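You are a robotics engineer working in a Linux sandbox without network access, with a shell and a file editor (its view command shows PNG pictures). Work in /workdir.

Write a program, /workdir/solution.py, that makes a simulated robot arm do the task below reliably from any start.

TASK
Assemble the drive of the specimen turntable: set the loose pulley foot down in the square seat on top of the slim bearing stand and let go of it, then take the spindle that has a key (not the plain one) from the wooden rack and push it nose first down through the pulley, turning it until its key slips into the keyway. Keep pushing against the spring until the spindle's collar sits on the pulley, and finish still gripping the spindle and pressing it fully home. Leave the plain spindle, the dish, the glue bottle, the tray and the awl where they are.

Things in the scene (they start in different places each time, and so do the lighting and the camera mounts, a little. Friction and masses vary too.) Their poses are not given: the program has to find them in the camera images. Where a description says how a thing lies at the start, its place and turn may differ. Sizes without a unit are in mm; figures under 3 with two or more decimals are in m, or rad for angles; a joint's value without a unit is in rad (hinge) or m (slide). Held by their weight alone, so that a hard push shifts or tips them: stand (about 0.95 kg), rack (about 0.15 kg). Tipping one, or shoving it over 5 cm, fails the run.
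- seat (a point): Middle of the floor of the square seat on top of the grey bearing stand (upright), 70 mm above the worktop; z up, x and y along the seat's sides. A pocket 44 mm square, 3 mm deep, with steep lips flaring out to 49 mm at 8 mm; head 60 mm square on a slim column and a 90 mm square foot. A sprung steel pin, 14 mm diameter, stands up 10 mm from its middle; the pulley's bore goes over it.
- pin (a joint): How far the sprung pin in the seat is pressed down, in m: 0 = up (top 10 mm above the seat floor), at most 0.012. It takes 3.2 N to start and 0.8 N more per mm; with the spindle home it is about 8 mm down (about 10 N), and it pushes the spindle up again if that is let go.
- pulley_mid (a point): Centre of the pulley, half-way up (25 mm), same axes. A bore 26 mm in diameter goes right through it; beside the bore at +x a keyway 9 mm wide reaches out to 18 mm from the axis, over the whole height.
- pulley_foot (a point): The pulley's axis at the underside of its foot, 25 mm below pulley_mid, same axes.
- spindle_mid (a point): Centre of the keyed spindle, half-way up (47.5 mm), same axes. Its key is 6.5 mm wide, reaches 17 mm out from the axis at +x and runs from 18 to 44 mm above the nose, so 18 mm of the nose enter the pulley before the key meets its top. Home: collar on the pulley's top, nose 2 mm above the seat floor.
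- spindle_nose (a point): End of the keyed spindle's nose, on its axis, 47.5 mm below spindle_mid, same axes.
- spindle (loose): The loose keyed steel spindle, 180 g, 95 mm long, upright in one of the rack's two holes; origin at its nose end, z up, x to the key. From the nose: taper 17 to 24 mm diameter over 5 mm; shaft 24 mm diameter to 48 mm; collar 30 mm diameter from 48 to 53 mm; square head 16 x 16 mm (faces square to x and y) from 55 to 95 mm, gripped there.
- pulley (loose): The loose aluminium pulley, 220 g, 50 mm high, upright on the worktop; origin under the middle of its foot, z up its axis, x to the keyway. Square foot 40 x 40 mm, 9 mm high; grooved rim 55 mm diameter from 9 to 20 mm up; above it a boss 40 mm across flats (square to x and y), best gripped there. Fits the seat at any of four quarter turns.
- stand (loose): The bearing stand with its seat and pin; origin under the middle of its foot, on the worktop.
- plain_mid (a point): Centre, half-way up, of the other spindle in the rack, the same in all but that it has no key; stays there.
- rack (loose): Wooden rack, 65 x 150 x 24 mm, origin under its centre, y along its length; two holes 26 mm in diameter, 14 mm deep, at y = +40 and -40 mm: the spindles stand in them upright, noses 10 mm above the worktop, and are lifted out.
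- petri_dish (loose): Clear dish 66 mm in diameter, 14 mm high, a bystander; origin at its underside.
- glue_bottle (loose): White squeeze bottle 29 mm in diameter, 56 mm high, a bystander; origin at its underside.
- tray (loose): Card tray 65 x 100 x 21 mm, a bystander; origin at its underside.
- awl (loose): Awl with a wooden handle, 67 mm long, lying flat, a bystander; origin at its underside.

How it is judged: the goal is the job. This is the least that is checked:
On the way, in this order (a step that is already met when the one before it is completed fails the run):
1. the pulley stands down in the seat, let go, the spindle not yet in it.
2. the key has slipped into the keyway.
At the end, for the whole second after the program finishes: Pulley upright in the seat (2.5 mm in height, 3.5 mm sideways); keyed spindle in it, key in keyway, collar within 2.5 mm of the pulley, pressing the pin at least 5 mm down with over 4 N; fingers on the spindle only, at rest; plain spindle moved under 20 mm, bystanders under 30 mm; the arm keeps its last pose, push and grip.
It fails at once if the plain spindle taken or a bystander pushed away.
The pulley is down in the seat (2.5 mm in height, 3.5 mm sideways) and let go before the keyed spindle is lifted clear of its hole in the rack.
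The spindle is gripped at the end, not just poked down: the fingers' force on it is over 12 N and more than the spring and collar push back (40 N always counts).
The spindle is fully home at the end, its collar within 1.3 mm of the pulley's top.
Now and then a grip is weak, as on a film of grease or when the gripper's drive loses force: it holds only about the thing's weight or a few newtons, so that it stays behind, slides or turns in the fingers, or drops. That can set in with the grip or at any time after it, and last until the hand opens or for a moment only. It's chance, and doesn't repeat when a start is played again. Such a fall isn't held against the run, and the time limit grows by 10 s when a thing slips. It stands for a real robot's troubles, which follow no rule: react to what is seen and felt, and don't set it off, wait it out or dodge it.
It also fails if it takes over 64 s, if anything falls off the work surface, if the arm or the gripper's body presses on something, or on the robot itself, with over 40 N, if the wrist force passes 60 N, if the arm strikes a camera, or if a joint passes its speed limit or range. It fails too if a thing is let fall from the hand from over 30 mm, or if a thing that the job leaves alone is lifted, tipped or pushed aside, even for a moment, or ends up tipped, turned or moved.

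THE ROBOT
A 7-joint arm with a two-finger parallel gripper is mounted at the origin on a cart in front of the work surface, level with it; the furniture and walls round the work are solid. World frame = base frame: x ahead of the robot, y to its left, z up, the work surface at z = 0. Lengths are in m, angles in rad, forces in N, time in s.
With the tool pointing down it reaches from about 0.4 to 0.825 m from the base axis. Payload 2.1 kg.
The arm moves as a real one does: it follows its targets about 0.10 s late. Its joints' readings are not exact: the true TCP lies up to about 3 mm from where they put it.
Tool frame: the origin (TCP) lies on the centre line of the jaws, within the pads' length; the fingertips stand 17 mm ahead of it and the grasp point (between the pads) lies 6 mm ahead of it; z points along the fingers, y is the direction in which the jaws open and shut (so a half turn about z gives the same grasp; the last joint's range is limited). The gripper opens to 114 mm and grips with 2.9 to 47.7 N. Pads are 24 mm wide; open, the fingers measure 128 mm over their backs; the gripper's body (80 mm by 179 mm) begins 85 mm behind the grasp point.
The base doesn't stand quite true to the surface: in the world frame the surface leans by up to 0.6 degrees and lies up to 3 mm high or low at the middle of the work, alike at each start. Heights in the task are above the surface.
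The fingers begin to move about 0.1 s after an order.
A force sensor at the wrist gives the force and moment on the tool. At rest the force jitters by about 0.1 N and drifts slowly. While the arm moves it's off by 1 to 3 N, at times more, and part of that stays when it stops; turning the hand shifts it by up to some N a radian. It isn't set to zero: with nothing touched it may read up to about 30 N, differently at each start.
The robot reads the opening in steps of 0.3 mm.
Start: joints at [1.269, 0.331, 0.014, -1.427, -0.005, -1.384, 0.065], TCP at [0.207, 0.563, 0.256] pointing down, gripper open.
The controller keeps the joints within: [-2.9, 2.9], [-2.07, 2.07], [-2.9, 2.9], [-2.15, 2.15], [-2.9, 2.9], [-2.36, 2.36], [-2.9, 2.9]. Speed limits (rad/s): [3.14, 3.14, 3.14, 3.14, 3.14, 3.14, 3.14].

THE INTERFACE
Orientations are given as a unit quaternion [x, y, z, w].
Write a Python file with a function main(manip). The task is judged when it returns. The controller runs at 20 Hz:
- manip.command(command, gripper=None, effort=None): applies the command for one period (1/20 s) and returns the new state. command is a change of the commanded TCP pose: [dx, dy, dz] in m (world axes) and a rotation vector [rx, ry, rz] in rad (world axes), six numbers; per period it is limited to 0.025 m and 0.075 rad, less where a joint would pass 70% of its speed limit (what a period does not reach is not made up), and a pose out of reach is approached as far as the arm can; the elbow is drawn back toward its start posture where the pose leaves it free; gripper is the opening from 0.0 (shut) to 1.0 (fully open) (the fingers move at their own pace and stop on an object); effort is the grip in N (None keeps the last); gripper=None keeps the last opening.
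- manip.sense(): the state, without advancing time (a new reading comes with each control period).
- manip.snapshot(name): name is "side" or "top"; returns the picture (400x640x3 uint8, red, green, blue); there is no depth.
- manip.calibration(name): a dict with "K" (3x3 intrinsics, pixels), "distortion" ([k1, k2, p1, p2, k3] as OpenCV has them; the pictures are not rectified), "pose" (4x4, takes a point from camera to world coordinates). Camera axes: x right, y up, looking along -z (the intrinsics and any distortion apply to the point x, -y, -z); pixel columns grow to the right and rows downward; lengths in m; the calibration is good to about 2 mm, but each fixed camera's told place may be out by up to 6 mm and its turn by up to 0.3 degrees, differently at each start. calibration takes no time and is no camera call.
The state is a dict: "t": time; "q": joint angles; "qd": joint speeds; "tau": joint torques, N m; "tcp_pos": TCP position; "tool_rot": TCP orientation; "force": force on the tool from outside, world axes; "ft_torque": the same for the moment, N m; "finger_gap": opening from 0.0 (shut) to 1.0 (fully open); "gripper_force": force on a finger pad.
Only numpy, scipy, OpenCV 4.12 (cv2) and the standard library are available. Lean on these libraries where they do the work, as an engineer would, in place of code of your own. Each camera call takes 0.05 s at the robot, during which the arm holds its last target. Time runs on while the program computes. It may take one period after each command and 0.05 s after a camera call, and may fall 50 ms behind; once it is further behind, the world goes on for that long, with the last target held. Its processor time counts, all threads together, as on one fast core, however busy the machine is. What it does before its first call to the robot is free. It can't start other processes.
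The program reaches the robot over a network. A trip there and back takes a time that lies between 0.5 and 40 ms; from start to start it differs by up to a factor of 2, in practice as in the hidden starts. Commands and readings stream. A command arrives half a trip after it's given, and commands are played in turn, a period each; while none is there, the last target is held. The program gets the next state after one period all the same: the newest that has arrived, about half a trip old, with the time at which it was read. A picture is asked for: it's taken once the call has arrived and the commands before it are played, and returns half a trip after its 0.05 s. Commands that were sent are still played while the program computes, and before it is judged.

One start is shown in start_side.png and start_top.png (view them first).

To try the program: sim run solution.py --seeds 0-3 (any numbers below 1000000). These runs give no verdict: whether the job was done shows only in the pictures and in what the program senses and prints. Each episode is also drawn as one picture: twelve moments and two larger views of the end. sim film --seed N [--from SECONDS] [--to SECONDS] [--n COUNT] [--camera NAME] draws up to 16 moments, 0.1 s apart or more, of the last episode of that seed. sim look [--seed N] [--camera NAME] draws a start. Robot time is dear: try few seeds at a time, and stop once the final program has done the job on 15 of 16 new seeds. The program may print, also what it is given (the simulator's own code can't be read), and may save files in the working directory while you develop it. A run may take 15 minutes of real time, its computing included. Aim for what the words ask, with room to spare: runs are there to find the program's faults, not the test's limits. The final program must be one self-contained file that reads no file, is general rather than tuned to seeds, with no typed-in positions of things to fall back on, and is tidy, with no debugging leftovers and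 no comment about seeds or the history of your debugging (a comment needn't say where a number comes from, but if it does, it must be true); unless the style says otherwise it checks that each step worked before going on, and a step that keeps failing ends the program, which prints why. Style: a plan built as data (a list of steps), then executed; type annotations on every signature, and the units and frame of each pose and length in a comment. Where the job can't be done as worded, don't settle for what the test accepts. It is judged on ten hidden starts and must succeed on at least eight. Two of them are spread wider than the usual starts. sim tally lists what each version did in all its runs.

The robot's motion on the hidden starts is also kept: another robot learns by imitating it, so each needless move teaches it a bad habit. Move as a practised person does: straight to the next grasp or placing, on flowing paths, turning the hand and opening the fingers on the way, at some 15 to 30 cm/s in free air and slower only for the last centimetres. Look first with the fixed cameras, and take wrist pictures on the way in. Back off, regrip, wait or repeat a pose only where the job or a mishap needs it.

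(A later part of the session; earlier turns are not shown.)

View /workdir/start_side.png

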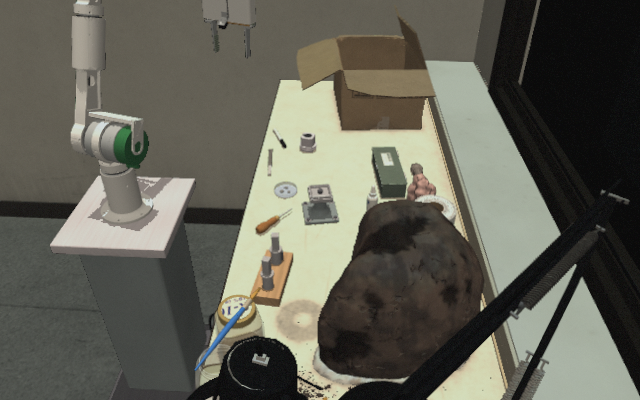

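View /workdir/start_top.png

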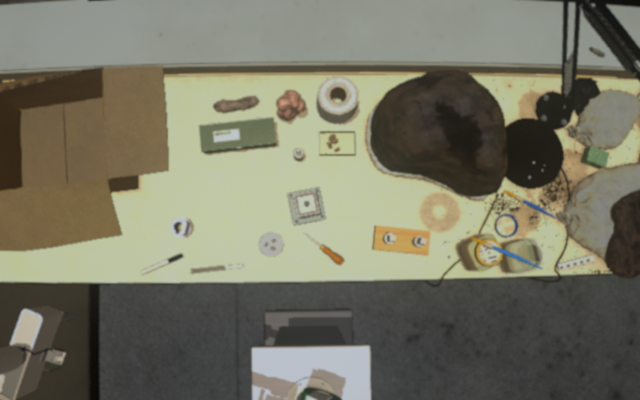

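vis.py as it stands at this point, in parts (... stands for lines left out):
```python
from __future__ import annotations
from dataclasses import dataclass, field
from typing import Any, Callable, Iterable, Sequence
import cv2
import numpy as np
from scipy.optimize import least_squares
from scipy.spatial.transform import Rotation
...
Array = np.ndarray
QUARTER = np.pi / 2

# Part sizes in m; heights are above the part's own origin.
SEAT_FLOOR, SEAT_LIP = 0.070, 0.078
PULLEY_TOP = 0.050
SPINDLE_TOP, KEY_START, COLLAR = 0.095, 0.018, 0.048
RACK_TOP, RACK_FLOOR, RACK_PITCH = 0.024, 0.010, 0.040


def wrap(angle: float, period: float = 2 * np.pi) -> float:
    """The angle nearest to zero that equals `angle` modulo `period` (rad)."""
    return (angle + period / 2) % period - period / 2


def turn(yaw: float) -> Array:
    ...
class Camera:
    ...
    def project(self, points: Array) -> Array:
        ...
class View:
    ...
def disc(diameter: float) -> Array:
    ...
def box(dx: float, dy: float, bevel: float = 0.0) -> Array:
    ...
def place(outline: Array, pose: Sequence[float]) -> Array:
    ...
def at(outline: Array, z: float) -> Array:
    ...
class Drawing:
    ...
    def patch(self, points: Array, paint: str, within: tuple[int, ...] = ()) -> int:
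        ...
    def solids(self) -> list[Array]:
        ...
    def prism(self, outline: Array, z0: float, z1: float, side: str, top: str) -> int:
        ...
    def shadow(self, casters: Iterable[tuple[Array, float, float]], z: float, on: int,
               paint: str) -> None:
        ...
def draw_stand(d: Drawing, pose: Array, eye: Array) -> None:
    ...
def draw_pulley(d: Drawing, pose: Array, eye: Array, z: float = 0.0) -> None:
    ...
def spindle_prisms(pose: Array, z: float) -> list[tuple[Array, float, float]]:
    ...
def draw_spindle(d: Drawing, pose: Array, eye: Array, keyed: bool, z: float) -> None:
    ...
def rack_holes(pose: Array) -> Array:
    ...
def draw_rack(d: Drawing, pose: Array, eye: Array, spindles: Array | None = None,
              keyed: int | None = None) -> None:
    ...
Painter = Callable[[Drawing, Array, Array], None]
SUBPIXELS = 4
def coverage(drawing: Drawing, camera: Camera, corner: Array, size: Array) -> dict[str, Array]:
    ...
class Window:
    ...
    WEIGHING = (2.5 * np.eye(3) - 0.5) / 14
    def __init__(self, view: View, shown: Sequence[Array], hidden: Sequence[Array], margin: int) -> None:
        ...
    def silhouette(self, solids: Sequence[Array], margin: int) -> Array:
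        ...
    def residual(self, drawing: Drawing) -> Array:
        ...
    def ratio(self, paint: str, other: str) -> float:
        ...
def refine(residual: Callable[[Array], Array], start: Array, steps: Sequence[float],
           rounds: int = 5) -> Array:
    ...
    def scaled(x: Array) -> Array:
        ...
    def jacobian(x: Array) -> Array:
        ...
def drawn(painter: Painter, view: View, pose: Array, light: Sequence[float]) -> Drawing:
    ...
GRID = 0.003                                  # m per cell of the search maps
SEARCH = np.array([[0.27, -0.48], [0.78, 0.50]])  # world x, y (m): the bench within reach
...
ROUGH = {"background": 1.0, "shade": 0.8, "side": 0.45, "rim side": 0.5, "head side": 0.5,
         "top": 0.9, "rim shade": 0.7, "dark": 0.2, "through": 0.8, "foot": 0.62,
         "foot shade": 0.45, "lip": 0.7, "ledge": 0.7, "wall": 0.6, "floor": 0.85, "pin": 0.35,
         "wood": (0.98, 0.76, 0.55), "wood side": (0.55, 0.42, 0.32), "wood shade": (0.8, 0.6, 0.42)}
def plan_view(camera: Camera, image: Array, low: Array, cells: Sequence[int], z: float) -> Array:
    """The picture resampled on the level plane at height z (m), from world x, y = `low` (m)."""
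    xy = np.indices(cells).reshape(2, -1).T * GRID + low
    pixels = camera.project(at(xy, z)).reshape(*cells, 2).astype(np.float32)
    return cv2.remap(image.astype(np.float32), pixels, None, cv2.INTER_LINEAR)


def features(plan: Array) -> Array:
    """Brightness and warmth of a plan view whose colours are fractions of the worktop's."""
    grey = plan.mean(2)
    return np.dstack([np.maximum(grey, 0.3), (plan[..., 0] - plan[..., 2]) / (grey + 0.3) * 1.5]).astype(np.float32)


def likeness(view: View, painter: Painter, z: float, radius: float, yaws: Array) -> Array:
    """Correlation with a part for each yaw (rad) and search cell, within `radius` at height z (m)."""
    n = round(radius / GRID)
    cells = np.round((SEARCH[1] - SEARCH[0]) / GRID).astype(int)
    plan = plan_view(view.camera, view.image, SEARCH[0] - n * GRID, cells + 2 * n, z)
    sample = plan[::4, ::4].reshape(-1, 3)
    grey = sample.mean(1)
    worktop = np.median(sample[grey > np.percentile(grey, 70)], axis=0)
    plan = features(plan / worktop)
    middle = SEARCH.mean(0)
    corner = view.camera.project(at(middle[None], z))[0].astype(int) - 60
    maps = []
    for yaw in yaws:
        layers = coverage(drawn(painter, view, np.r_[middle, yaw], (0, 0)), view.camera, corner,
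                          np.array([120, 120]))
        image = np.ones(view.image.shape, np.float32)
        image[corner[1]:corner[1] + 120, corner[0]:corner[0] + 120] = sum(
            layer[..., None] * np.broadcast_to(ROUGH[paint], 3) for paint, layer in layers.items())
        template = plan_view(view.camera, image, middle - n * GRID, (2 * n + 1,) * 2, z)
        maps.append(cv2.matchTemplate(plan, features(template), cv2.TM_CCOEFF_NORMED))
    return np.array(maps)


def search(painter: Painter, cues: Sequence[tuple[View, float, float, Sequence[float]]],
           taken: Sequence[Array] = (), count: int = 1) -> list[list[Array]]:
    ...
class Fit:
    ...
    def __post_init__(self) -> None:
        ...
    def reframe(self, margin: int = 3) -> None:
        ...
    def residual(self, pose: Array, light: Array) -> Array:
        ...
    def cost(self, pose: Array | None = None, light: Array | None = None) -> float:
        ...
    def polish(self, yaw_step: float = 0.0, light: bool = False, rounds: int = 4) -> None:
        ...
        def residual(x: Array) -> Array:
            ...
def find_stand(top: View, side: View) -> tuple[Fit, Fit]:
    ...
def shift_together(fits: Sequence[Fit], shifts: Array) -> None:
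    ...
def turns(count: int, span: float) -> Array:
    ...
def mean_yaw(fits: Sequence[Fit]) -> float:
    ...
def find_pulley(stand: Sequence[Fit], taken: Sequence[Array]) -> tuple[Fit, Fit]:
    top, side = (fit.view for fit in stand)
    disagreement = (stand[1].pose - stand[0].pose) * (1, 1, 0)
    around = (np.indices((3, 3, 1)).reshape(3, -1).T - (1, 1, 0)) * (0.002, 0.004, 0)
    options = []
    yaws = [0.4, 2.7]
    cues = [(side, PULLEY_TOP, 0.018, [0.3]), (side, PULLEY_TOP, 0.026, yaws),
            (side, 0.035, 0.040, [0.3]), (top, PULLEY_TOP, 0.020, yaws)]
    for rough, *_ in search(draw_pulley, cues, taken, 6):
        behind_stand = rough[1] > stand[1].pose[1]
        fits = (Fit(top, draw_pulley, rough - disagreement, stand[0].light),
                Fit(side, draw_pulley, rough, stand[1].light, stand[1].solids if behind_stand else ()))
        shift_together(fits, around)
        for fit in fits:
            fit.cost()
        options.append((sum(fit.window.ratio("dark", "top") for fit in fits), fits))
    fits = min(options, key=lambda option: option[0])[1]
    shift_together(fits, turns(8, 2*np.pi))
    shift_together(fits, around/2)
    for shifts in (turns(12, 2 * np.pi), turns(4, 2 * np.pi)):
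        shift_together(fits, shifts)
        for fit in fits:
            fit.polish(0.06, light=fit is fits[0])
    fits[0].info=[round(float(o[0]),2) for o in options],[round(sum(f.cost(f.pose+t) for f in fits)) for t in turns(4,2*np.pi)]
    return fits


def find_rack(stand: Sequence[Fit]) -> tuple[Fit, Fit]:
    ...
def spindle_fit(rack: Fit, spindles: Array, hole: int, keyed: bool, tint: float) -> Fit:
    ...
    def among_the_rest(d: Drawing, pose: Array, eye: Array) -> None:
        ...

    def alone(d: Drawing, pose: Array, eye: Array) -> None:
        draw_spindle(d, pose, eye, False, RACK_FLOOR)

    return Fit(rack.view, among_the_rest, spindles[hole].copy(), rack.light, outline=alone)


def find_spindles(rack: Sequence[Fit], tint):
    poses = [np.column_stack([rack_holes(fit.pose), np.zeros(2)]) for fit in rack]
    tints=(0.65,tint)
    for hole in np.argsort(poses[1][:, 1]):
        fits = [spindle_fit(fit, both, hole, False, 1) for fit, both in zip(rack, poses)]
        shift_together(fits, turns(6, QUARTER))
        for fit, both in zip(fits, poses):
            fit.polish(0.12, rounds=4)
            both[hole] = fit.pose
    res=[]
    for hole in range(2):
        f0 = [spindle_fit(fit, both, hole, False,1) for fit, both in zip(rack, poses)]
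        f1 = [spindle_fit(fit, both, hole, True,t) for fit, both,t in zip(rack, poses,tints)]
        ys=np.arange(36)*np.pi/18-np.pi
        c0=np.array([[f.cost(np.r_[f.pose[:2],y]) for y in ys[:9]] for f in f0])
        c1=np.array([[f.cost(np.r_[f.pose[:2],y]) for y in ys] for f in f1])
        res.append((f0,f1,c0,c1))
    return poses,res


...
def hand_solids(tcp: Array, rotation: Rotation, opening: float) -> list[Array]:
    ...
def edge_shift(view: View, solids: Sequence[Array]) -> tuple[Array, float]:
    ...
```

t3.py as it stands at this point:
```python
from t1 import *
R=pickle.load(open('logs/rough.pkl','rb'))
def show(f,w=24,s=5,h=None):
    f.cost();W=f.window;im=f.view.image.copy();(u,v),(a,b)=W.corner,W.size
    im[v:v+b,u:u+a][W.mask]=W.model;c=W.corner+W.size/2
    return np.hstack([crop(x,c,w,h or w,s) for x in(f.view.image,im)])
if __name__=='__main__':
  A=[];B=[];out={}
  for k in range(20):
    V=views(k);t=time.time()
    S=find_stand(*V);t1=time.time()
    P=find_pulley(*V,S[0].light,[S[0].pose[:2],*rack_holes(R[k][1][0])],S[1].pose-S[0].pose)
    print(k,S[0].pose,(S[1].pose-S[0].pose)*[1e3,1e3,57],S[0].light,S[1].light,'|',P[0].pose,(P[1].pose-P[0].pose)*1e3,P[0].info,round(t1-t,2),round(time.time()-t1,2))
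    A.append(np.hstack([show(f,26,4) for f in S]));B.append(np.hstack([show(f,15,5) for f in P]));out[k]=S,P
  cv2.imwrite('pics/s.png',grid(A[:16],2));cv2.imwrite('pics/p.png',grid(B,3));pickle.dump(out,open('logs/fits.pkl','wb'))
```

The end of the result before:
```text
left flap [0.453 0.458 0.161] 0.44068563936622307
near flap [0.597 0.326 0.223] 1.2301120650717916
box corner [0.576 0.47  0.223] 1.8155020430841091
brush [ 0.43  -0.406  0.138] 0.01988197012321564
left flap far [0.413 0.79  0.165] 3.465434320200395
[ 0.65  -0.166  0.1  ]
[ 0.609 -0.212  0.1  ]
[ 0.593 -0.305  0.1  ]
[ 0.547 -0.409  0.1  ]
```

```bash
cd /workdir; cat > t10.py <<'E'
from t3 import *
from multiprocessing import Pool
def one(k):
    V=views(k);S=find_stand(*V);K=find_rack(S);P=find_pulley(S,[S[0].pose[:2],*rack_holes(K[0].pose)])
    return np.r_[k,P[0].pose,S[0].pose,K[0].pose]
r=np.array(Pool(4).map(one,[k for k in list(range(20))+list(range(100,180)) if k!=132]));np.save('logs/poses.npy',r)
print(r.min(0),r.max(0));print(np.sort(np.linalg.norm(r[:,1:3]-r[:,4:6],axis=1))[:5],np.sort(np.linalg.norm(r[:,7:9]-r[:,4:6],axis=1))[:5])
print(r[np.argsort(-r[:,2])[:8],:3]);print(r[np.argsort(-r[:,2]-r[:,1])[:8],:3]);print(r[np.argsort(r[:,8]-r[:,7])[:5]][:,[0,7,8]])
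def cl(p,psi):
    o=9
    for u in np.linspace(.6,1,9):
        c=np.array([.207,.563])*(1-u)+p*u
        b=place(np.c_[np.repeat([-.024,.024],19),np.tile(np.linspace(-.09,.09,19),2)],np.r_[c,psi])
        for q in([.597,.326],)+(([.453,.458],) if u>.85 else ()): o=min(o,np.max(q-b,axis=1).min())
    return o
for psi in range(-30,131,10): print(psi,np.sort([cl(p,psi/57.3) for p in r[:,1:3]])[:5])
E
OMP_NUM_THREADS=1 python t10.py
```

```text
[ 0.     0.41   0.084  0.06   0.413 -0.11  -0.235  0.37  -0.295 -0.255] [179.      0.62    0.377  11.795   0.619   0.144   1.395   0.559  -0.091   0.25 ]
[0.107 0.108 0.109 0.11  0.11 ] [0.182 0.188 0.192 0.195 0.197]
[[148.      0.457   0.377]
 [100.      0.442   0.356]
 [121.      0.474   0.344]
 [171.      0.517   0.34 ]
 [  6.      0.464   0.337]
 [164.      0.544   0.337]
 [169.      0.463   0.324]
 [105.      0.54    0.322]]
[[164.      0.544   0.337]
 [110.      0.567   0.31 ]
 [167.      0.585   0.288]
 [105.      0.54    0.322]
 [171.      0.517   0.34 ]
 [157.      0.533   0.318]
 [151.      0.58    0.267]
 [ 13.      0.561   0.279]]
[[169.      0.504  -0.286]
 [150.      0.506  -0.267]
 [157.      0.479  -0.289]
 [128.      0.507  -0.25 ]
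 [149.      0.461  -0.295]]
-30 [-0.036 -0.035 -0.021 -0.018 -0.016]
-20 [-0.038 -0.024 -0.017 -0.017 -0.014]
-10 [-0.028 -0.022 -0.018 -0.01  -0.009]
0 [-0.016 -0.012 -0.007 -0.001  0.002]
10 [-0.012 -0.005 -0.     0.003  0.004]
20 [0.001 0.002 0.003 0.005 0.008]
30 [0.006 0.006 0.008 0.009 0.01 ]
40 [0.007 0.008 0.009 0.011 0.019]
50 [0.003 0.007 0.011 0.012 0.013]
60 [-0.003  0.002  0.004  0.005  0.006]
70 [-0.014 -0.009 -0.006 -0.005 -0.003]
80 [-0.023 -0.018 -0.016 -0.013 -0.012]
90 [-0.035 -0.024 -0.022 -0.02  -0.016]
100 [-0.036 -0.031 -0.029 -0.027 -0.02 ]
110 [-0.038 -0.029 -0.023 -0.022 -0.02 ]
120 [-0.036 -0.035 -0.035 -0.021 -0.02 ]
130 [-0.038 -0.036 -0.031 -0.027 -0.02 ]
```

```bash
cd /workdir; python - <<'E'
s=open('vis.py').read()
s=s[:s.index("def find_spindles")]
s=s.replace('''    fits[0].info=[round(float(o[0]),2) for o in options],[round(sum(f.cost(f.pose+t) for f in fits)) for t in turns(4,2*np.pi)]
''','')
s+='''def find_keyed_spindle(rack: Sequence[Fit], darkness: float) -> tuple[list[Fit], list[float]]:
    """The keyed spindle in each view, and the quarter turns (rad) its key may be off by, in order.

    `darkness` is the brightness of dark steel over bright metal in the side view."""
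    poses = [np.column_stack([rack_holes(fit.pose), np.zeros(2)]) for fit in rack]
    tints = 0.65, float(np.clip(darkness + 0.07, 0.45, 0.8))

    def fits_of(hole: int, keyed: bool) -> list[Fit]:
        return [spindle_fit(fit, both, hole, keyed, tint) for fit, both, tint in zip(rack, poses, tints)]

    def costs(fits: Sequence[Fit], yaws: Array) -> Array:
        return np.array([sum(fit.cost(np.r_[fit.pose[:2], yaw]) for fit in fits) for yaw in yaws])

    for hole in np.argsort(poses[1][:, 1]):
        fits = fits_of(hole, False)
        shift_together(fits, turns(6, QUARTER))
        for fit, both in zip(fits, poses):
            fit.polish(0.12)
            both[hole] = fit.pose
    options = []
    for hole in range(2):
        near = np.radians([-8, 0, 8]) + poses[0][hole, 2] + wrap(poses[1][hole, 2] - poses[0][hole, 2], QUARTER) / 2
        plain = costs(fits_of(hole, False), near).min()
        keyed = fits_of(hole, True)
        for quarter in range(4):
            yaws = wrap(near + quarter * QUARTER)
            # A key hidden from both cameras fits any spindle, so it has to be seen to count there.
            doubt = 40 * np.clip((np.abs(yaws) - np.radians(60)) / np.radians(20), 0, 1)
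            scores = costs(keyed, yaws) - plain + doubt
            options.append((scores.min(), hole, yaws[scores.argmin()]))
    options.sort()
    _, hole, yaw = options[0]
    fits = fits_of(hole, True)
    for fit in fits:
        fit.pose[2] = yaw
        fit.polish(0.1, rounds=3)
    print("key",[(round(a),b,round(c*57.3)) for a,b,c in options[:4]])
    return fits, [wrap(round((other - yaw) / QUARTER) * QUARTER) for _, h, other in options if h == hole]


def overhang_room(top: View) -> Callable[[Array], float]:
    """Gives the distance (m) from world x, y points to the cardboard that overhangs the bench."""
    cells = np.round((SEARCH[1] - SEARCH[0]) / GRID).astype(int)
    plan = features(relative_to_worktop(plan_view(top.camera, top.image, SEARCH[0], cells, 0.22)))
    card = ((plan[..., 1] > 0.18) & (plan[..., 0] < 0.75)).astype(np.uint8)
    card = cv2.morphologyEx(card, cv2.MORPH_OPEN, np.ones((11, 11), np.uint8))
    room = (cv2.distanceTransform(1 - card, cv2.DIST_L2, 3) - cv2.distanceTransform(card, cv2.DIST_L2, 3)) * GRID

    def distance(points: Array) -> float:
        index = np.clip(np.round((points - SEARCH[0]) / GRID).astype(int), 0, cells - 1)
        return float(room[index[:, 0], index[:, 1]].min())

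    distance.card=card
    return distance


# ---------------------------------------------------------------- tying the cameras to the robot

def hand_solids(tcp: Array, rotation: Rotation, opening: float) -> list[Array]:
    """The gripper's body, its top and the fingers, `opening` (m) apart, as world points (m)."""
    body = box(0.047, 0.179, 0.007)
    solids = [np.vstack([at(body, -0.097), at(body, -0.179)]), at(body, -0.179)]
    for sign in (1, -1):
        solids.append(np.vstack([at(box(0.024, thick) + (0, sign * (opening + thick) / 2), z)
                                 for thick, z in ((0.006, FINGERTIP), (0.010, -0.080))]))
    return [rotation.apply(solid) + tcp for solid in solids]


def hand_shift(view: View, solids: Sequence[Array]) -> Array:
    """The shift (px) that lays the outlines of `hand_solids` on the picture's edges."""
    hulls = [cv2.convexHull(view.camera.project(solid).astype(np.float32)) for solid in solids]
    points, normals = [], []
    for index, hull in enumerate(hulls):
        for a, b in zip(hull[:, 0], np.roll(hull[:, 0], 1, axis=0)):
            length = np.linalg.norm(b - a)
            count = int(length / 1.5 + 0.5)
            for point in a + np.outer((np.arange(count) + 0.5) / max(count, 1), b - a):
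                if index < 2 or cv2.pointPolygonTest(hulls[0], point.tolist(), True) < -3:
                    points.append(point)
                    normals.append((b - a)[::-1] * (1, -1) / length)
    points, normals = np.array(points), np.array(normals, np.float32)
    slopes = [cv2.Scharr(view.image, cv2.CV_32F, *order, scale=1 / 32) for order in ((1, 0), (0, 1))]
    shift = np.zeros(2)
    for span, step in ((5.25, 0.75), (0.6, 0.15)):
        axis = np.arange(-span, span + step / 2, step)
        shifts = shift + np.stack(np.meshgrid(axis, axis), -1).reshape(-1, 2)
        where = (shifts[:, None] + points).astype(np.float32)
        across = sum(cv2.remap(slope, where, None, cv2.INTER_CUBIC) * normals[:, i, None]
                     for i, slope in enumerate(slopes))
        shift = shifts[np.sqrt(np.linalg.norm(across, axis=2) + 2).mean(1).argmax()]
    return shift


class Survey:
    """Bundle adjustment of the cameras, the worktop and the parts in the frame the robot reads.

    The hand, seen where the robot says it is, takes out the error of the told camera poses."""

    # Expected errors: each camera's place (m) and turn (rad); worktop height (m) and lean (rad).
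    SPREAD = np.array(([0.003] * 3 + [0.0025] * 3) * 2 + [0.002, 0.005, 0.005])

    def __init__(self, cameras: Sequence[Camera]) -> None:
        self.cameras = cameras
        self.errors = np.zeros(len(self.SPREAD))         # in units of SPREAD
        self.parts: dict[str, tuple[float, Array]] = {}  # height (m) of a point; its pixel per view
        self.places: dict[str, Array] = {}               # world x, y (m)
        self.hands: list[tuple[Array, Array]] = []       # per view: world point (m), pixel

    def add_part(self, name: str, fits: Sequence[Fit], z: float) -> None:
        """Record where the views show a part's axis at height z (m) above the worktop."""
        self.parts[name] = z, np.vstack([fit.view.camera.project(np.r_[fit.pose[:2], z]) for fit in fits])
        self.places[name] = fits[0].pose[:2]

    def add_hand(self, views: Sequence[View], tcp: Array, rotation: Rotation, opening: float) -> None:
        """Record where the views show the hand, read to be at `tcp` (world, m)."""
        solids = hand_solids(tcp, rotation, opening)
        points = rotation.apply([[0, 0, -0.16], [0, 0, -0.10]]) + tcp
        self.hands.append((points, np.vstack([view.camera.project(point) + hand_shift(view, solids)
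                                              for view, point in zip(views, points)])))
        self.adjust()

    def worktop(self, xy: Array, errors: Array | None = None) -> Array:
        """World height (m) of the worktop at x, y (m)."""
        plane = ((self.errors if errors is None else errors) * self.SPREAD)[12:]
        return plane[0] + (xy - SEARCH.mean(0)) @ plane[1:]

    def point(self, name: str, z: float) -> Array:
        """World point (m) on a part's axis, z (m) above the worktop."""
        return np.r_[self.places[name], self.worktop(self.places[name]) + z]

    def adjust(self) -> None:
        heights = np.array([z for z, _ in self.parts.values()])
        pixels = np.array([seen for _, seen in [*self.parts.values(), *self.hands]])
        noise = np.array([(0.15, 0.3)] * len(self.parts) + [(0.4, 0.4)] * len(self.hands))  # px

        def residual(x: Array) -> Array:
            errors, places = x[:15], x[15:].reshape(-1, 2) / 1000
            parts = np.column_stack([places, heights + self.worktop(places, errors)])
            misses = []
            for i, (camera, error) in enumerate(zip(self.cameras, (errors * self.SPREAD)[:12].reshape(2, 6))):
                eye = camera.pose[:3, 3]
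                points = np.vstack([parts, *(hand[i] for hand, _ in self.hands)]) - eye - error[:3]
                points = points @ cv2.Rodrigues(error[3:])[0] + eye
                misses.append((camera.project(points) - pixels[:, i]) / noise[:, i, None])
            misses = np.ravel(misses)
            self.misses=misses
            return np.r_[errors, misses / (1 + (misses / 2) ** 2) ** 0.3]

        start = np.r_[self.errors, np.ravel([self.places[name] for name in self.parts]) * 1000]
        x = least_squares(residual, start, method="lm", xtol=1e-5, ftol=1e-3).x
        self.errors = x[:15]
        self.places = dict(zip(self.parts, x[15:].reshape(-1, 2) / 1000))
        print("survey",{k:(v*1e3).round(1).tolist() for k,v in self.places.items()},((self.errors*self.SPREAD)[12:]*1e3).round(1),np.abs(self.misses).max().round(1))
'''
s=s.replace('''    sample = plan[::4, ::4].reshape(-1, 3)
    grey = sample.mean(1)
    worktop = np.median(sample[grey > np.percentile(grey, 70)], axis=0)
    plan = features(plan / worktop)
''','''    plan = features(relative_to_worktop(plan))
''').replace('''def features(''','''def relative_to_worktop(plan: Array) -> Array:
    """A plan view's colours as fractions of the lit worktop's."""
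    sample = plan[::4, ::4].reshape(-1, 3)
    grey = sample.mean(1)
    return plan / np.median(sample[grey >= np.percentile(grey, 70)], axis=0)


def features(''')
s=s.replace("RACK_TOP, RACK_FLOOR, RACK_PITCH = 0.024, 0.010, 0.040\n","RACK_TOP, RACK_FLOOR, RACK_PITCH = 0.024, 0.010, 0.040\nFINGERTIP, FULL_OPENING = 0.017, 0.114  # m: fingertips ahead of the TCP; jaws fully open\n")
open('vis.py','w').write(s)
E
cat > ctl.py <<'E'


# ---------------------------------------------------------------- moving the arm

PERIOD = 0.05      # s
GRIP = 46.0        # N
WRIST_RANGE = 2.5  # rad that the hand's yaw may differ from its bearing from the base


class Mishap(Exception):
    """A step did not work; `resume` names the step to go on from, if there is one."""

    def __init__(self, why: str, resume: str | None = None) -> None:
        super().__init__(why)
        self.resume = resume


def pointing_down(yaw: float) -> Rotation:
    """Tool orientation in the world: fingers down, tool x at `yaw` (rad) from world x."""
    return Rotation.from_euler("xz", [np.pi, yaw])


def ease(u: Array) -> Array:
    """Smooth progress from 0 to 1 for a level move or a turn."""
    u = np.clip(u, 0, 1)
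    return u * u * (3 - 2 * u)


def ease_gently(u: Array) -> Array:
    """Minimum-jerk progress from 0 to 1, for leaving or nearing a part."""
    u = np.clip(u, 0, 1)
    return u ** 3 * (10 - 15 * u + 6 * u * u)


def time_share(profile: Callable[[Array], Array], done: float, whole: float) -> float:
    """The share of a move's time after which `done` of its `whole` length (m) is covered."""
    u = np.linspace(0, 1, 50)
    return float(np.interp(done / max(whole, 1e-6), profile(u), u))


class Arm:
    """Streams TCP goals (world, m; yaw in rad, fingers down) to the robot."""

    def __init__(self, manip: Any) -> None:
        self.manip = manip
        self.state = manip.sense()
        self.goal = self.sent = self.tcp
        self.sent_rotation = self.rotation
        self.yaw = float(np.arctan2(*self.rotation.as_matrix()[1::-1, 0]))
        # The arm settles a little off its commands; the trims (world, m and rad) make up for it.
        self.trim, self.turn_trim = np.zeros(3), np.zeros(3)
        self.force_zero = np.zeros(3)   # N, tool frame
        self.forces: list[Array] = []   # N, tool frame
        self.held: float | None = None  # width (m) of the part that should be in the fingers

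    @property
    def tcp(self) -> Array:
        return np.array(self.state["tcp_pos"])

    @property
    def rotation(self) -> Rotation:
        return Rotation.from_quat(self.state["tool_rot"])

    @property
    def opening(self) -> float:
        return self.state["finger_gap"] * FULL_OPENING

    @property
    def force(self) -> Array:
        """Force on the tool (world, N) since `zero_force`."""
        return self.rotation.apply(np.mean(self.forces[-2:], axis=0) - self.force_zero)

    def zero_force(self, periods: int = 4) -> None:
        self.force_zero = np.mean(self.forces[-periods:], axis=0)

    def step(self, goal: Array | None = None, yaw: float | None = None,
             opening: float | None = None) -> None:
        """Command one period; what is not given stays as it was. `opening` is in m."""
        self.goal = self.goal if goal is None else np.array(goal)
        self.yaw = self.yaw if yaw is None else yaw
        move = np.clip(self.goal + self.trim - self.sent, -0.014, 0.014)
        wanted = Rotation.from_rotvec(self.turn_trim) * pointing_down(self.yaw)
        swing = (wanted * self.sent_rotation.inv()).as_rotvec()
        swing *= min(1.0, 0.074 / max(np.linalg.norm(swing), 1e-9))
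        self.sent, self.sent_rotation = self.sent + move, Rotation.from_rotvec(swing) * self.sent_rotation
        self.state = self.manip.command(np.r_[move, swing],
                                        None if opening is None else opening / FULL_OPENING, GRIP)
        self.forces.append(self.rotation.inv().apply(self.state["force"]))

    def wait(self, periods: int) -> None:
        for _ in range(periods):
            self.step()

    def retrim(self, gain: float) -> None:
        """With the hand at rest in free air: take out a share of its offset from the goal."""
        self.trim += gain * (self.goal - self.tcp)
        self.turn_trim += gain * (pointing_down(self.yaw) * self.rotation.inv()).as_rotvec()

    def glide(self, goal: Array, seconds: float, opening: float | None = None) -> None:
        """Move straight to `goal` (world, m)."""
        start, count = self.goal, round(seconds / PERIOD)
        for share in ease_gently(np.arange(1, count + 1) / count):
            self.step(start + share * (goal - start), opening=opening)

    def travel(self, goal: Array, yaw: float, leave: tuple[float, float], arrive: tuple[float, float],
               opening: float | None = None, watch: Callable[[], None] = lambda: None) -> None:
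        """Arc up, across and down to `goal` (world, m) and `yaw` (rad).

        `leave` and `arrive` are each a TCP height (world, m) and how far (m) the TCP may stray
        sideways from that end of the path while it is lower. `watch` is called every period."""
        start, start_yaw = self.goal, self.yaw
        peak = max(start[2], goal[2], leave[0] + 0.008, arrive[0] + 0.008)
        rise, fall = peak - start[2], peak - goal[2]
        across = np.linalg.norm(goal[:2] - start[:2])
        rise_time, fall_time = 0.4 + rise / 0.22, 0.45 + fall / 0.2
        across_time = max(0.3 + across / 0.24, abs(yaw - start_yaw) / 0.95)
        across_start = max(0.0, rise_time * time_share(ease_gently, leave[0] - start[2], rise)
                           - across_time * time_share(ease, leave[1], across))
        fall_start = max(across_start + across_time * time_share(ease, across - arrive[1], across)
                         - fall_time * time_share(ease_gently, peak - arrive[0], fall),
                         across_start + across_time - fall_time, rise_time * 0.8 * (rise > 0))
        for t in np.arange(PERIOD, fall_start + fall_time + PERIOD, PERIOD):
            share = ease((t - across_start) / across_time)
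            z = start[2] + rise * ease_gently(t / rise_time) - fall * ease_gently((t - fall_start) / fall_time)
            self.step(np.r_[start[:2] + share * (goal[:2] - start[:2]), z],
                      start_yaw + share * (yaw - start_yaw), opening if share > 0.2 else None)
            watch()

    def feel_down(self, speed: float, push: float, yaw: float | None = None) -> None:
        """One period of sinking at up to `speed` (m/s) to press with `push` (N), giving way sideways."""
        force = self.force
        sideways = np.linalg.norm(force[:2])
        give = force[:2] * max(0.0, 1 - 1.5 / max(sideways, 1e-6)) * 0.0018
        sink = np.clip((push - force[2]) * 0.0012, -0.012, speed)
        if force[2] < push / 2:
            sink = speed
        goal = self.goal + np.r_[np.clip(give, -0.008, 0.008), -sink] * PERIOD
        if force[2] > push:
            goal[2] = max(goal[2], self.tcp[2] - 0.001)
        self.step(goal, yaw)

    def press(self, push: float, floor: float, speed: Callable[[float], float],
              watch: Callable[[], None]) -> bool:
        """Sink until stopped with `push` (N): True, or to TCP height `floor` (world, m): False.

        `speed` gives m/s for a TCP height."""
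        heights = []
        for _ in range(160):
            self.feel_down(speed(self.goal[2]), push)
            watch()
            if self.tcp[2] < floor:
                return False
            heights = heights + [self.tcp[2]] if self.force[2] > 0.7 * push else []
            if len(heights) >= 4 and heights[-4] - heights[-1] < 0.0002:
                return True
        raise Mishap("the hand neither sinks nor meets a firm stop")


# ---------------------------------------------------------------- the job

PULLEY_WIDTH, HEAD_WIDTH = 0.040, 0.016       # m across the gripped flats
PULLEY_OPENING, HEAD_OPENING = 0.070, 0.040   # m between the open jaws
PULLEY_GRASP = 0.024 + FINGERTIP              # m from the pulley's foot up to the TCP
# m from the nose up to the TCP: the fingertips end just over the collar, which then stops a slide.
SPINDLE_GRASP = 0.057 + FINGERTIP


class Job:
    """What is known of the scene, and the steps that act on it. All poses are in the world frame."""

    def __init__(self, manip: Any) -> None:
        self.manip = manip
        self.arm = Arm(manip)
        self.cameras = {name: Camera(**{key: np.array(manip.calibration(name)[key])
                                        for key in ("K", "distortion", "pose")}, blur=blur)
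                        for name, blur in (("top", 0.85), ("side", 0.6))}
        self.survey = Survey(list(self.cameras.values()))

    def look(self) -> list[View]:
        return [View(camera, self.manip.snapshot(name).astype(np.float32))
                for name, camera in self.cameras.items()]

    def sight_hand(self, views: Sequence[View]) -> None:
        self.survey.add_hand(views, self.arm.tcp, self.arm.rotation, self.arm.opening)

    def find_parts(self) -> None:
        views = self.look()
        stand = find_stand(*views)
        rack = find_rack(stand)
        pulley = find_pulley(stand, [stand[0].pose[:2], *rack_holes(rack[0].pose)])
        spindle, self.key_doubts = find_keyed_spindle(rack, pulley[1].window.ratio("dark", "side"))
        for name, fits, z in (("stand", stand, 0.05), ("pulley", pulley, 0.04), ("spindle", spindle, 0.07)):
            self.survey.add_part(name, fits, z)
        self.survey.adjust()
        self.seat_yaw, self.keyway_yaw, self.key_yaw = stand[0].pose[2], mean_yaw(pulley), mean_yaw(spindle)
        self.room = overhang_room(views[0])
        self.choose_turns()

    def choose_turns(self) -> None:
        """Pick the quarter turns of both grasps and of the pulley in the seat that turn the hand least."""
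        places = [self.survey.places[name] for name in ("pulley", "stand", "spindle", "stand")]
        quarters = np.arange(-3, 4) * QUARTER
        body = np.column_stack([np.repeat([-0.024, 0.024], 13), np.tile(np.linspace(-0.09, 0.09, 13), 2)])
        pick, seat, take = (yaws.ravel() for yaws in np.meshgrid(
            *(wrap(yaw, QUARTER) + quarters for yaw in (self.keyway_yaw, self.seat_yaw, self.key_yaw))))
        insert = take + wrap(self.keyway_yaw + seat - pick - self.key_yaw)
        yaws = np.column_stack([np.full_like(pick, self.arm.yaw), pick, seat, take, insert])
        swings = np.abs(yaws[:, 1:] - [np.arctan2(xy[1], xy[0]) for xy in places])
        crowding = {yaw: max(0.0, 0.03 - self.room(place(body, np.r_[places[0], yaw]))) for yaw in set(pick)}
        cost = ((np.diff(yaws) ** 2).sum(1) + 100 * (swings > WRIST_RANGE).sum(1)
                + np.maximum(swings[:, 3] - 1.0, 0) + 300 * np.array([crowding[yaw] for yaw in pick]))
        self.pick_yaw, self.place_yaw, self.take_yaw, self.insert_yaw = yaws[cost.argmin(), 1:]
        print("yaws",np.degrees(yaws[cost.argmin()]).round(),np.degrees([self.keyway_yaw,self.seat_yaw,self.key_yaw]).round(1),crowding[self.pick_yaw])

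    def close_on(self, width: float, resume: str) -> None:
        """Shut the jaws on a part `width` (m) across."""
        arm = self.arm
        firm = 0
        for _ in range(24):
            arm.step(opening=0.0)
            firm = firm + 1 if arm.state["gripper_force"] > 0.7 * GRIP else 0
            if firm >= 2:
                break
        if firm < 2 or abs(arm.opening - width) > 0.002:
            raise Mishap(f"poor grip: {arm.opening * 1000:.1f} mm, {arm.state['gripper_force']:.0f} N", resume)

    def holding(self, width: float, resume: str) -> Callable[[], None]:
        """A check that a part `width` (m) across is still gripped."""
        def check() -> None:
            if self.arm.opening < width - 0.003:
                raise Mishap("the part slipped out of the fingers", resume)
        return check

    def in_hand(self, name: str, grasp: float) -> Array:
        """Tool-frame vector (m) from the TCP to the base of a part just gripped; the jaws centre it in y."""
        base = self.survey.point(name, grasp)
        return self.arm.rotation.inv().apply(base - self.arm.tcp) * (1, 0, 1)

    def let_go(self, width: float, opening: float) -> None:
        arm = self.arm
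        for _ in range(20):
            arm.step(opening=opening)
            if arm.opening > width + 0.006:
                return
        raise Mishap("the gripper does not open")

    def reach_pulley(self) -> None:
        arm = self.arm
        goal = self.survey.point("pulley", PULLEY_GRASP + 0.005)
        arm.travel(goal, self.pick_yaw, (0.0, 1.0), (goal[2] + 0.095, 0.025), PULLEY_OPENING)
        arm.wait(2)
        views = self.look()
        arm.step()
        arm.retrim(1.0)
        self.sight_hand(views)
        arm.glide(self.survey.point("pulley", PULLEY_GRASP), 0.3, PULLEY_WIDTH + 0.014)

    def grip_pulley(self) -> None:
        self.close_on(PULLEY_WIDTH, None)
        self.foot = self.in_hand("pulley", 0.0)

    def tcp_for(self, point: Array, held: Array, yaw: float) -> Array:
        """TCP position (m) that puts the tool-frame point `held` at `point` with the hand at `yaw`."""
        return point - pointing_down(yaw).apply(held)

    def carry_pulley(self) -> None:
        goal = self.tcp_for(self.survey.point("stand", SEAT_LIP + 0.004), self.foot, self.place_yaw)
        self.arm.travel(goal, self.place_yaw, (goal[2] + 0.006, 0.015), (goal[2] + 0.006, 0.008),
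                        watch=self.holding(PULLEY_WIDTH, None))

    def seat_pulley(self) -> None:
        arm = self.arm
        seated = self.tcp_for(self.survey.point("stand", SEAT_FLOOR), self.foot, self.place_yaw)[2]
        arm.wait(2)
        arm.zero_force(3)
        stopped = arm.press(5.0, seated - 0.008, lambda z: 0.018, self.holding(PULLEY_WIDTH, None))
        print("seat",(arm.tcp[2]-seated)*1e3,arm.force)
        if not stopped or arm.tcp[2] > seated + 0.0028:
            raise Mishap("the pulley is not down in the seat")
        self.bore = arm.tcp + arm.rotation.apply(self.foot) + (0, 0, PULLEY_TOP)

    def release_pulley(self) -> None:
        arm = self.arm
        arm.step(np.r_[arm.goal[:2], arm.tcp[2] + 0.0005])
        views = self.look()
        arm.step(opening=PULLEY_OPENING)
        self.sight_hand(views)
        self.let_go(PULLEY_WIDTH, PULLEY_OPENING)

    def reach_spindle(self) -> None:
        arm = self.arm
        goal = self.survey.point("spindle", RACK_FLOOR + SPINDLE_GRASP)
        over_spindles = goal[2] - SPINDLE_GRASP + SPINDLE_TOP + FINGERTIP + 0.006
        arm.travel(goal, self.take_yaw, (self.bore[2] + FINGERTIP + 0.006, 0.004), (over_spindles, 0.003),
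                   HEAD_OPENING)

    def grip_spindle(self) -> None:
        self.arm.wait(1)
        self.close_on(HEAD_WIDTH, None)
        self.nose = self.in_hand("spindle", RACK_FLOOR)

    def carry_spindle(self) -> None:
        goal = self.tcp_for(self.bore + (0, 0, 0.004), self.nose, self.insert_yaw)
        self.arm.travel(goal, self.insert_yaw, (goal[2] - 0.012, 0.008), (goal[2] + 0.006, 0.010),
                        watch=self.holding(HEAD_WIDTH, None))

    def height_for(self, depth: float) -> float:
        """TCP height (world, m) with the spindle's nose `depth` (m) below the pulley's top."""
        return self.bore[2] - depth + self.nose[2]

    def enter_keyway(self) -> None:
        arm = self.arm
        watch = self.holding(HEAD_WIDTH, None)
        arm.wait(2)
        arm.zero_force(3)
        key_down = self.height_for(KEY_START)
        if not arm.press(5.0, key_down - 0.006, lambda z: 0.022, watch):
            return
        print("stopped",(arm.tcp[2]-key_down)*1e3,arm.force)
        if arm.tcp[2] > key_down + 0.005:
            raise Mishap("the spindle's nose is not in the bore")
        landed = arm.tcp[2]
        for doubt in self.key_doubts:
            for yaw in self.insert_yaw - doubt + np.radians([13, -13]):
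                while abs(yaw - arm.yaw) > 1e-6:
                    arm.feel_down(0.008, 4.0, arm.yaw + np.clip(yaw - arm.yaw, -0.015, 0.015))
                    if arm.tcp[2] < landed - 0.001:
                        return
        raise Mishap("the key does not find the keyway")

    def press_home(self) -> None:
        arm = self.arm
        home = self.height_for(COLLAR)
        stopped = arm.press(17.0, home - 0.009, lambda z: np.interp(z - home, (0.003, 0.012), (0.010, 0.035)),
                            self.holding(HEAD_WIDTH, None))
        for _ in range(6):
            arm.feel_down(0.003, 17.0)
        print("home",(arm.tcp[2]-home)*1e3,arm.force,arm.state["gripper_force"])
        if not stopped or arm.tcp[2] > home + 0.003:
            raise Mishap("the spindle is not home")


PLAN = [Job.find_parts, Job.reach_pulley, Job.grip_pulley, Job.carry_pulley, Job.seat_pulley, Job.release_pulley,
        Job.reach_spindle, Job.grip_spindle, Job.carry_spindle, Job.enter_keyway, Job.press_home]


def main(manip: Any) -> None:
    job = Job(manip)
    for step in PLAN:
        print(round(manip.sense()["t"],2),step.__name__)
        try:
            step(job)
        except Mishap as m:
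            print("FAIL",m);job.arm.wait(10);job.look();return
E
cat > wrap.py <<'E'


_main=main
def main(manip):
    import pickle,hashlib
    np.set_printoptions(precision=2,suppress=True,linewidth=160)
    class Rec:
        L=[];P=[]
        def sense(s): return manip.sense()
        def calibration(s,n): return manip.calibration(n)
        def snapshot(s,n):
            im=manip.snapshot(n);s.P.append((n,manip.sense(),im));return im
        def command(s,c,g=None,e=None):
            st=manip.command(c,g,e);s.L.append(dict(st,c=np.array(c),g=g));return st
    r=Rec();cal={n:manip.calibration(n) for n in('top','side')}
    name=hashlib.md5(cal['top']['pose'].tobytes()).hexdigest()[:5];print('log',name)
    try: _main(r)
    finally:
        f0=manip.sense()
        pickle.dump(dict(L=r.L,P=r.P,cal=cal),open(f'logs/r_{name}.pkl','wb'))
E
cat > t11.py <<'E'
from t3 import *
from multiprocessing import Pool
def one(k):
    V=views(k);r=overhang_room(V[0]);return np.dstack([r.card[::-1,::-1]*255]*3)
cv2.imwrite('pics/s.png',grid(Pool(4).map(one,list(range(20))+list(range(100,140))),6))
E
OMP_NUM_THREADS=1 python t11.py; cat vis.py ctl.py wrap.py > trial.py; sim run trial.py --seeds 0-1
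```

View /workdir/pics/s.png

```text
seed 0: stopped at 1.21 s: the program stopped with an error, or used up its computing time (1.21 s, 1.11 s of it while the program computed)
  peaks (forces smoothed over 0.04 s; joint_speed as a share of its limit): {'wrist_N': 0.19, 'joint_speed': 0.0}
  printed:
    Traceback (most recent call last):
      File "/workdir/trial.py", line 1027, in main
        try: _main(r)
             ~~~~~^^^
      File "/workdir/trial.py", line 1008, in main
        step(job)
        ~~~~^^^^^
      File "/workdir/trial.py", line 847, in find_parts
        spindle, self.key_doubts = find_keyed_spindle(rack, pulley[1].window.ratio("dark", "side"))
                                                            ~~~~~~~~~~~~~~~~~~~~~~^^^^^^^^^^^^^^^^
      File "/workdir/trial.py", line 271, in ratio
        return float(self.colours[paint].mean() / max(self.colours[other].mean(), 1.0))
                     ^^^^^^^^^^^^
    AttributeError: 'Window' object has no attribute 'colours'
    log e67f6
    0.0 find_parts
seed 1: stopped at 0.98 s: the program stopped with an error, or used up its computing time (0.98 s, 0.88 s of it while the program computed)
  peaks (forces smoothed over 0.04 s; joint_speed as a share of its limit): {'wrist_N': 0.19, 'joint_speed': 0.0}
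  printed:
    Traceback (most recent call last):
      File "/workdir/trial.py", line 1027, in main
        try: _main(r)
             ~~~~~^^^
      File "/workdir/trial.py", line 1008, in main
        step(job)
        ~~~~^^^^^
      File "/workdir/trial.py", line 847, in find_parts
        spindle, self.key_doubts = find_keyed_spindle(rack, pulley[1].window.ratio("dark", "side"))
                                                            ~~~~~~~~~~~~~~~~~~~~~~^^^^^^^^^^^^^^^^
      File "/workdir/trial.py", line 271, in ratio
        return float(self.colours[paint].mean() / max(self.colours[other].mean(), 1.0))
                     ^^^^^^^^^^^^
    AttributeError: 'Window' object has no attribute 'colours'
    log 92fe5
    0.0 find_parts
2 run
```

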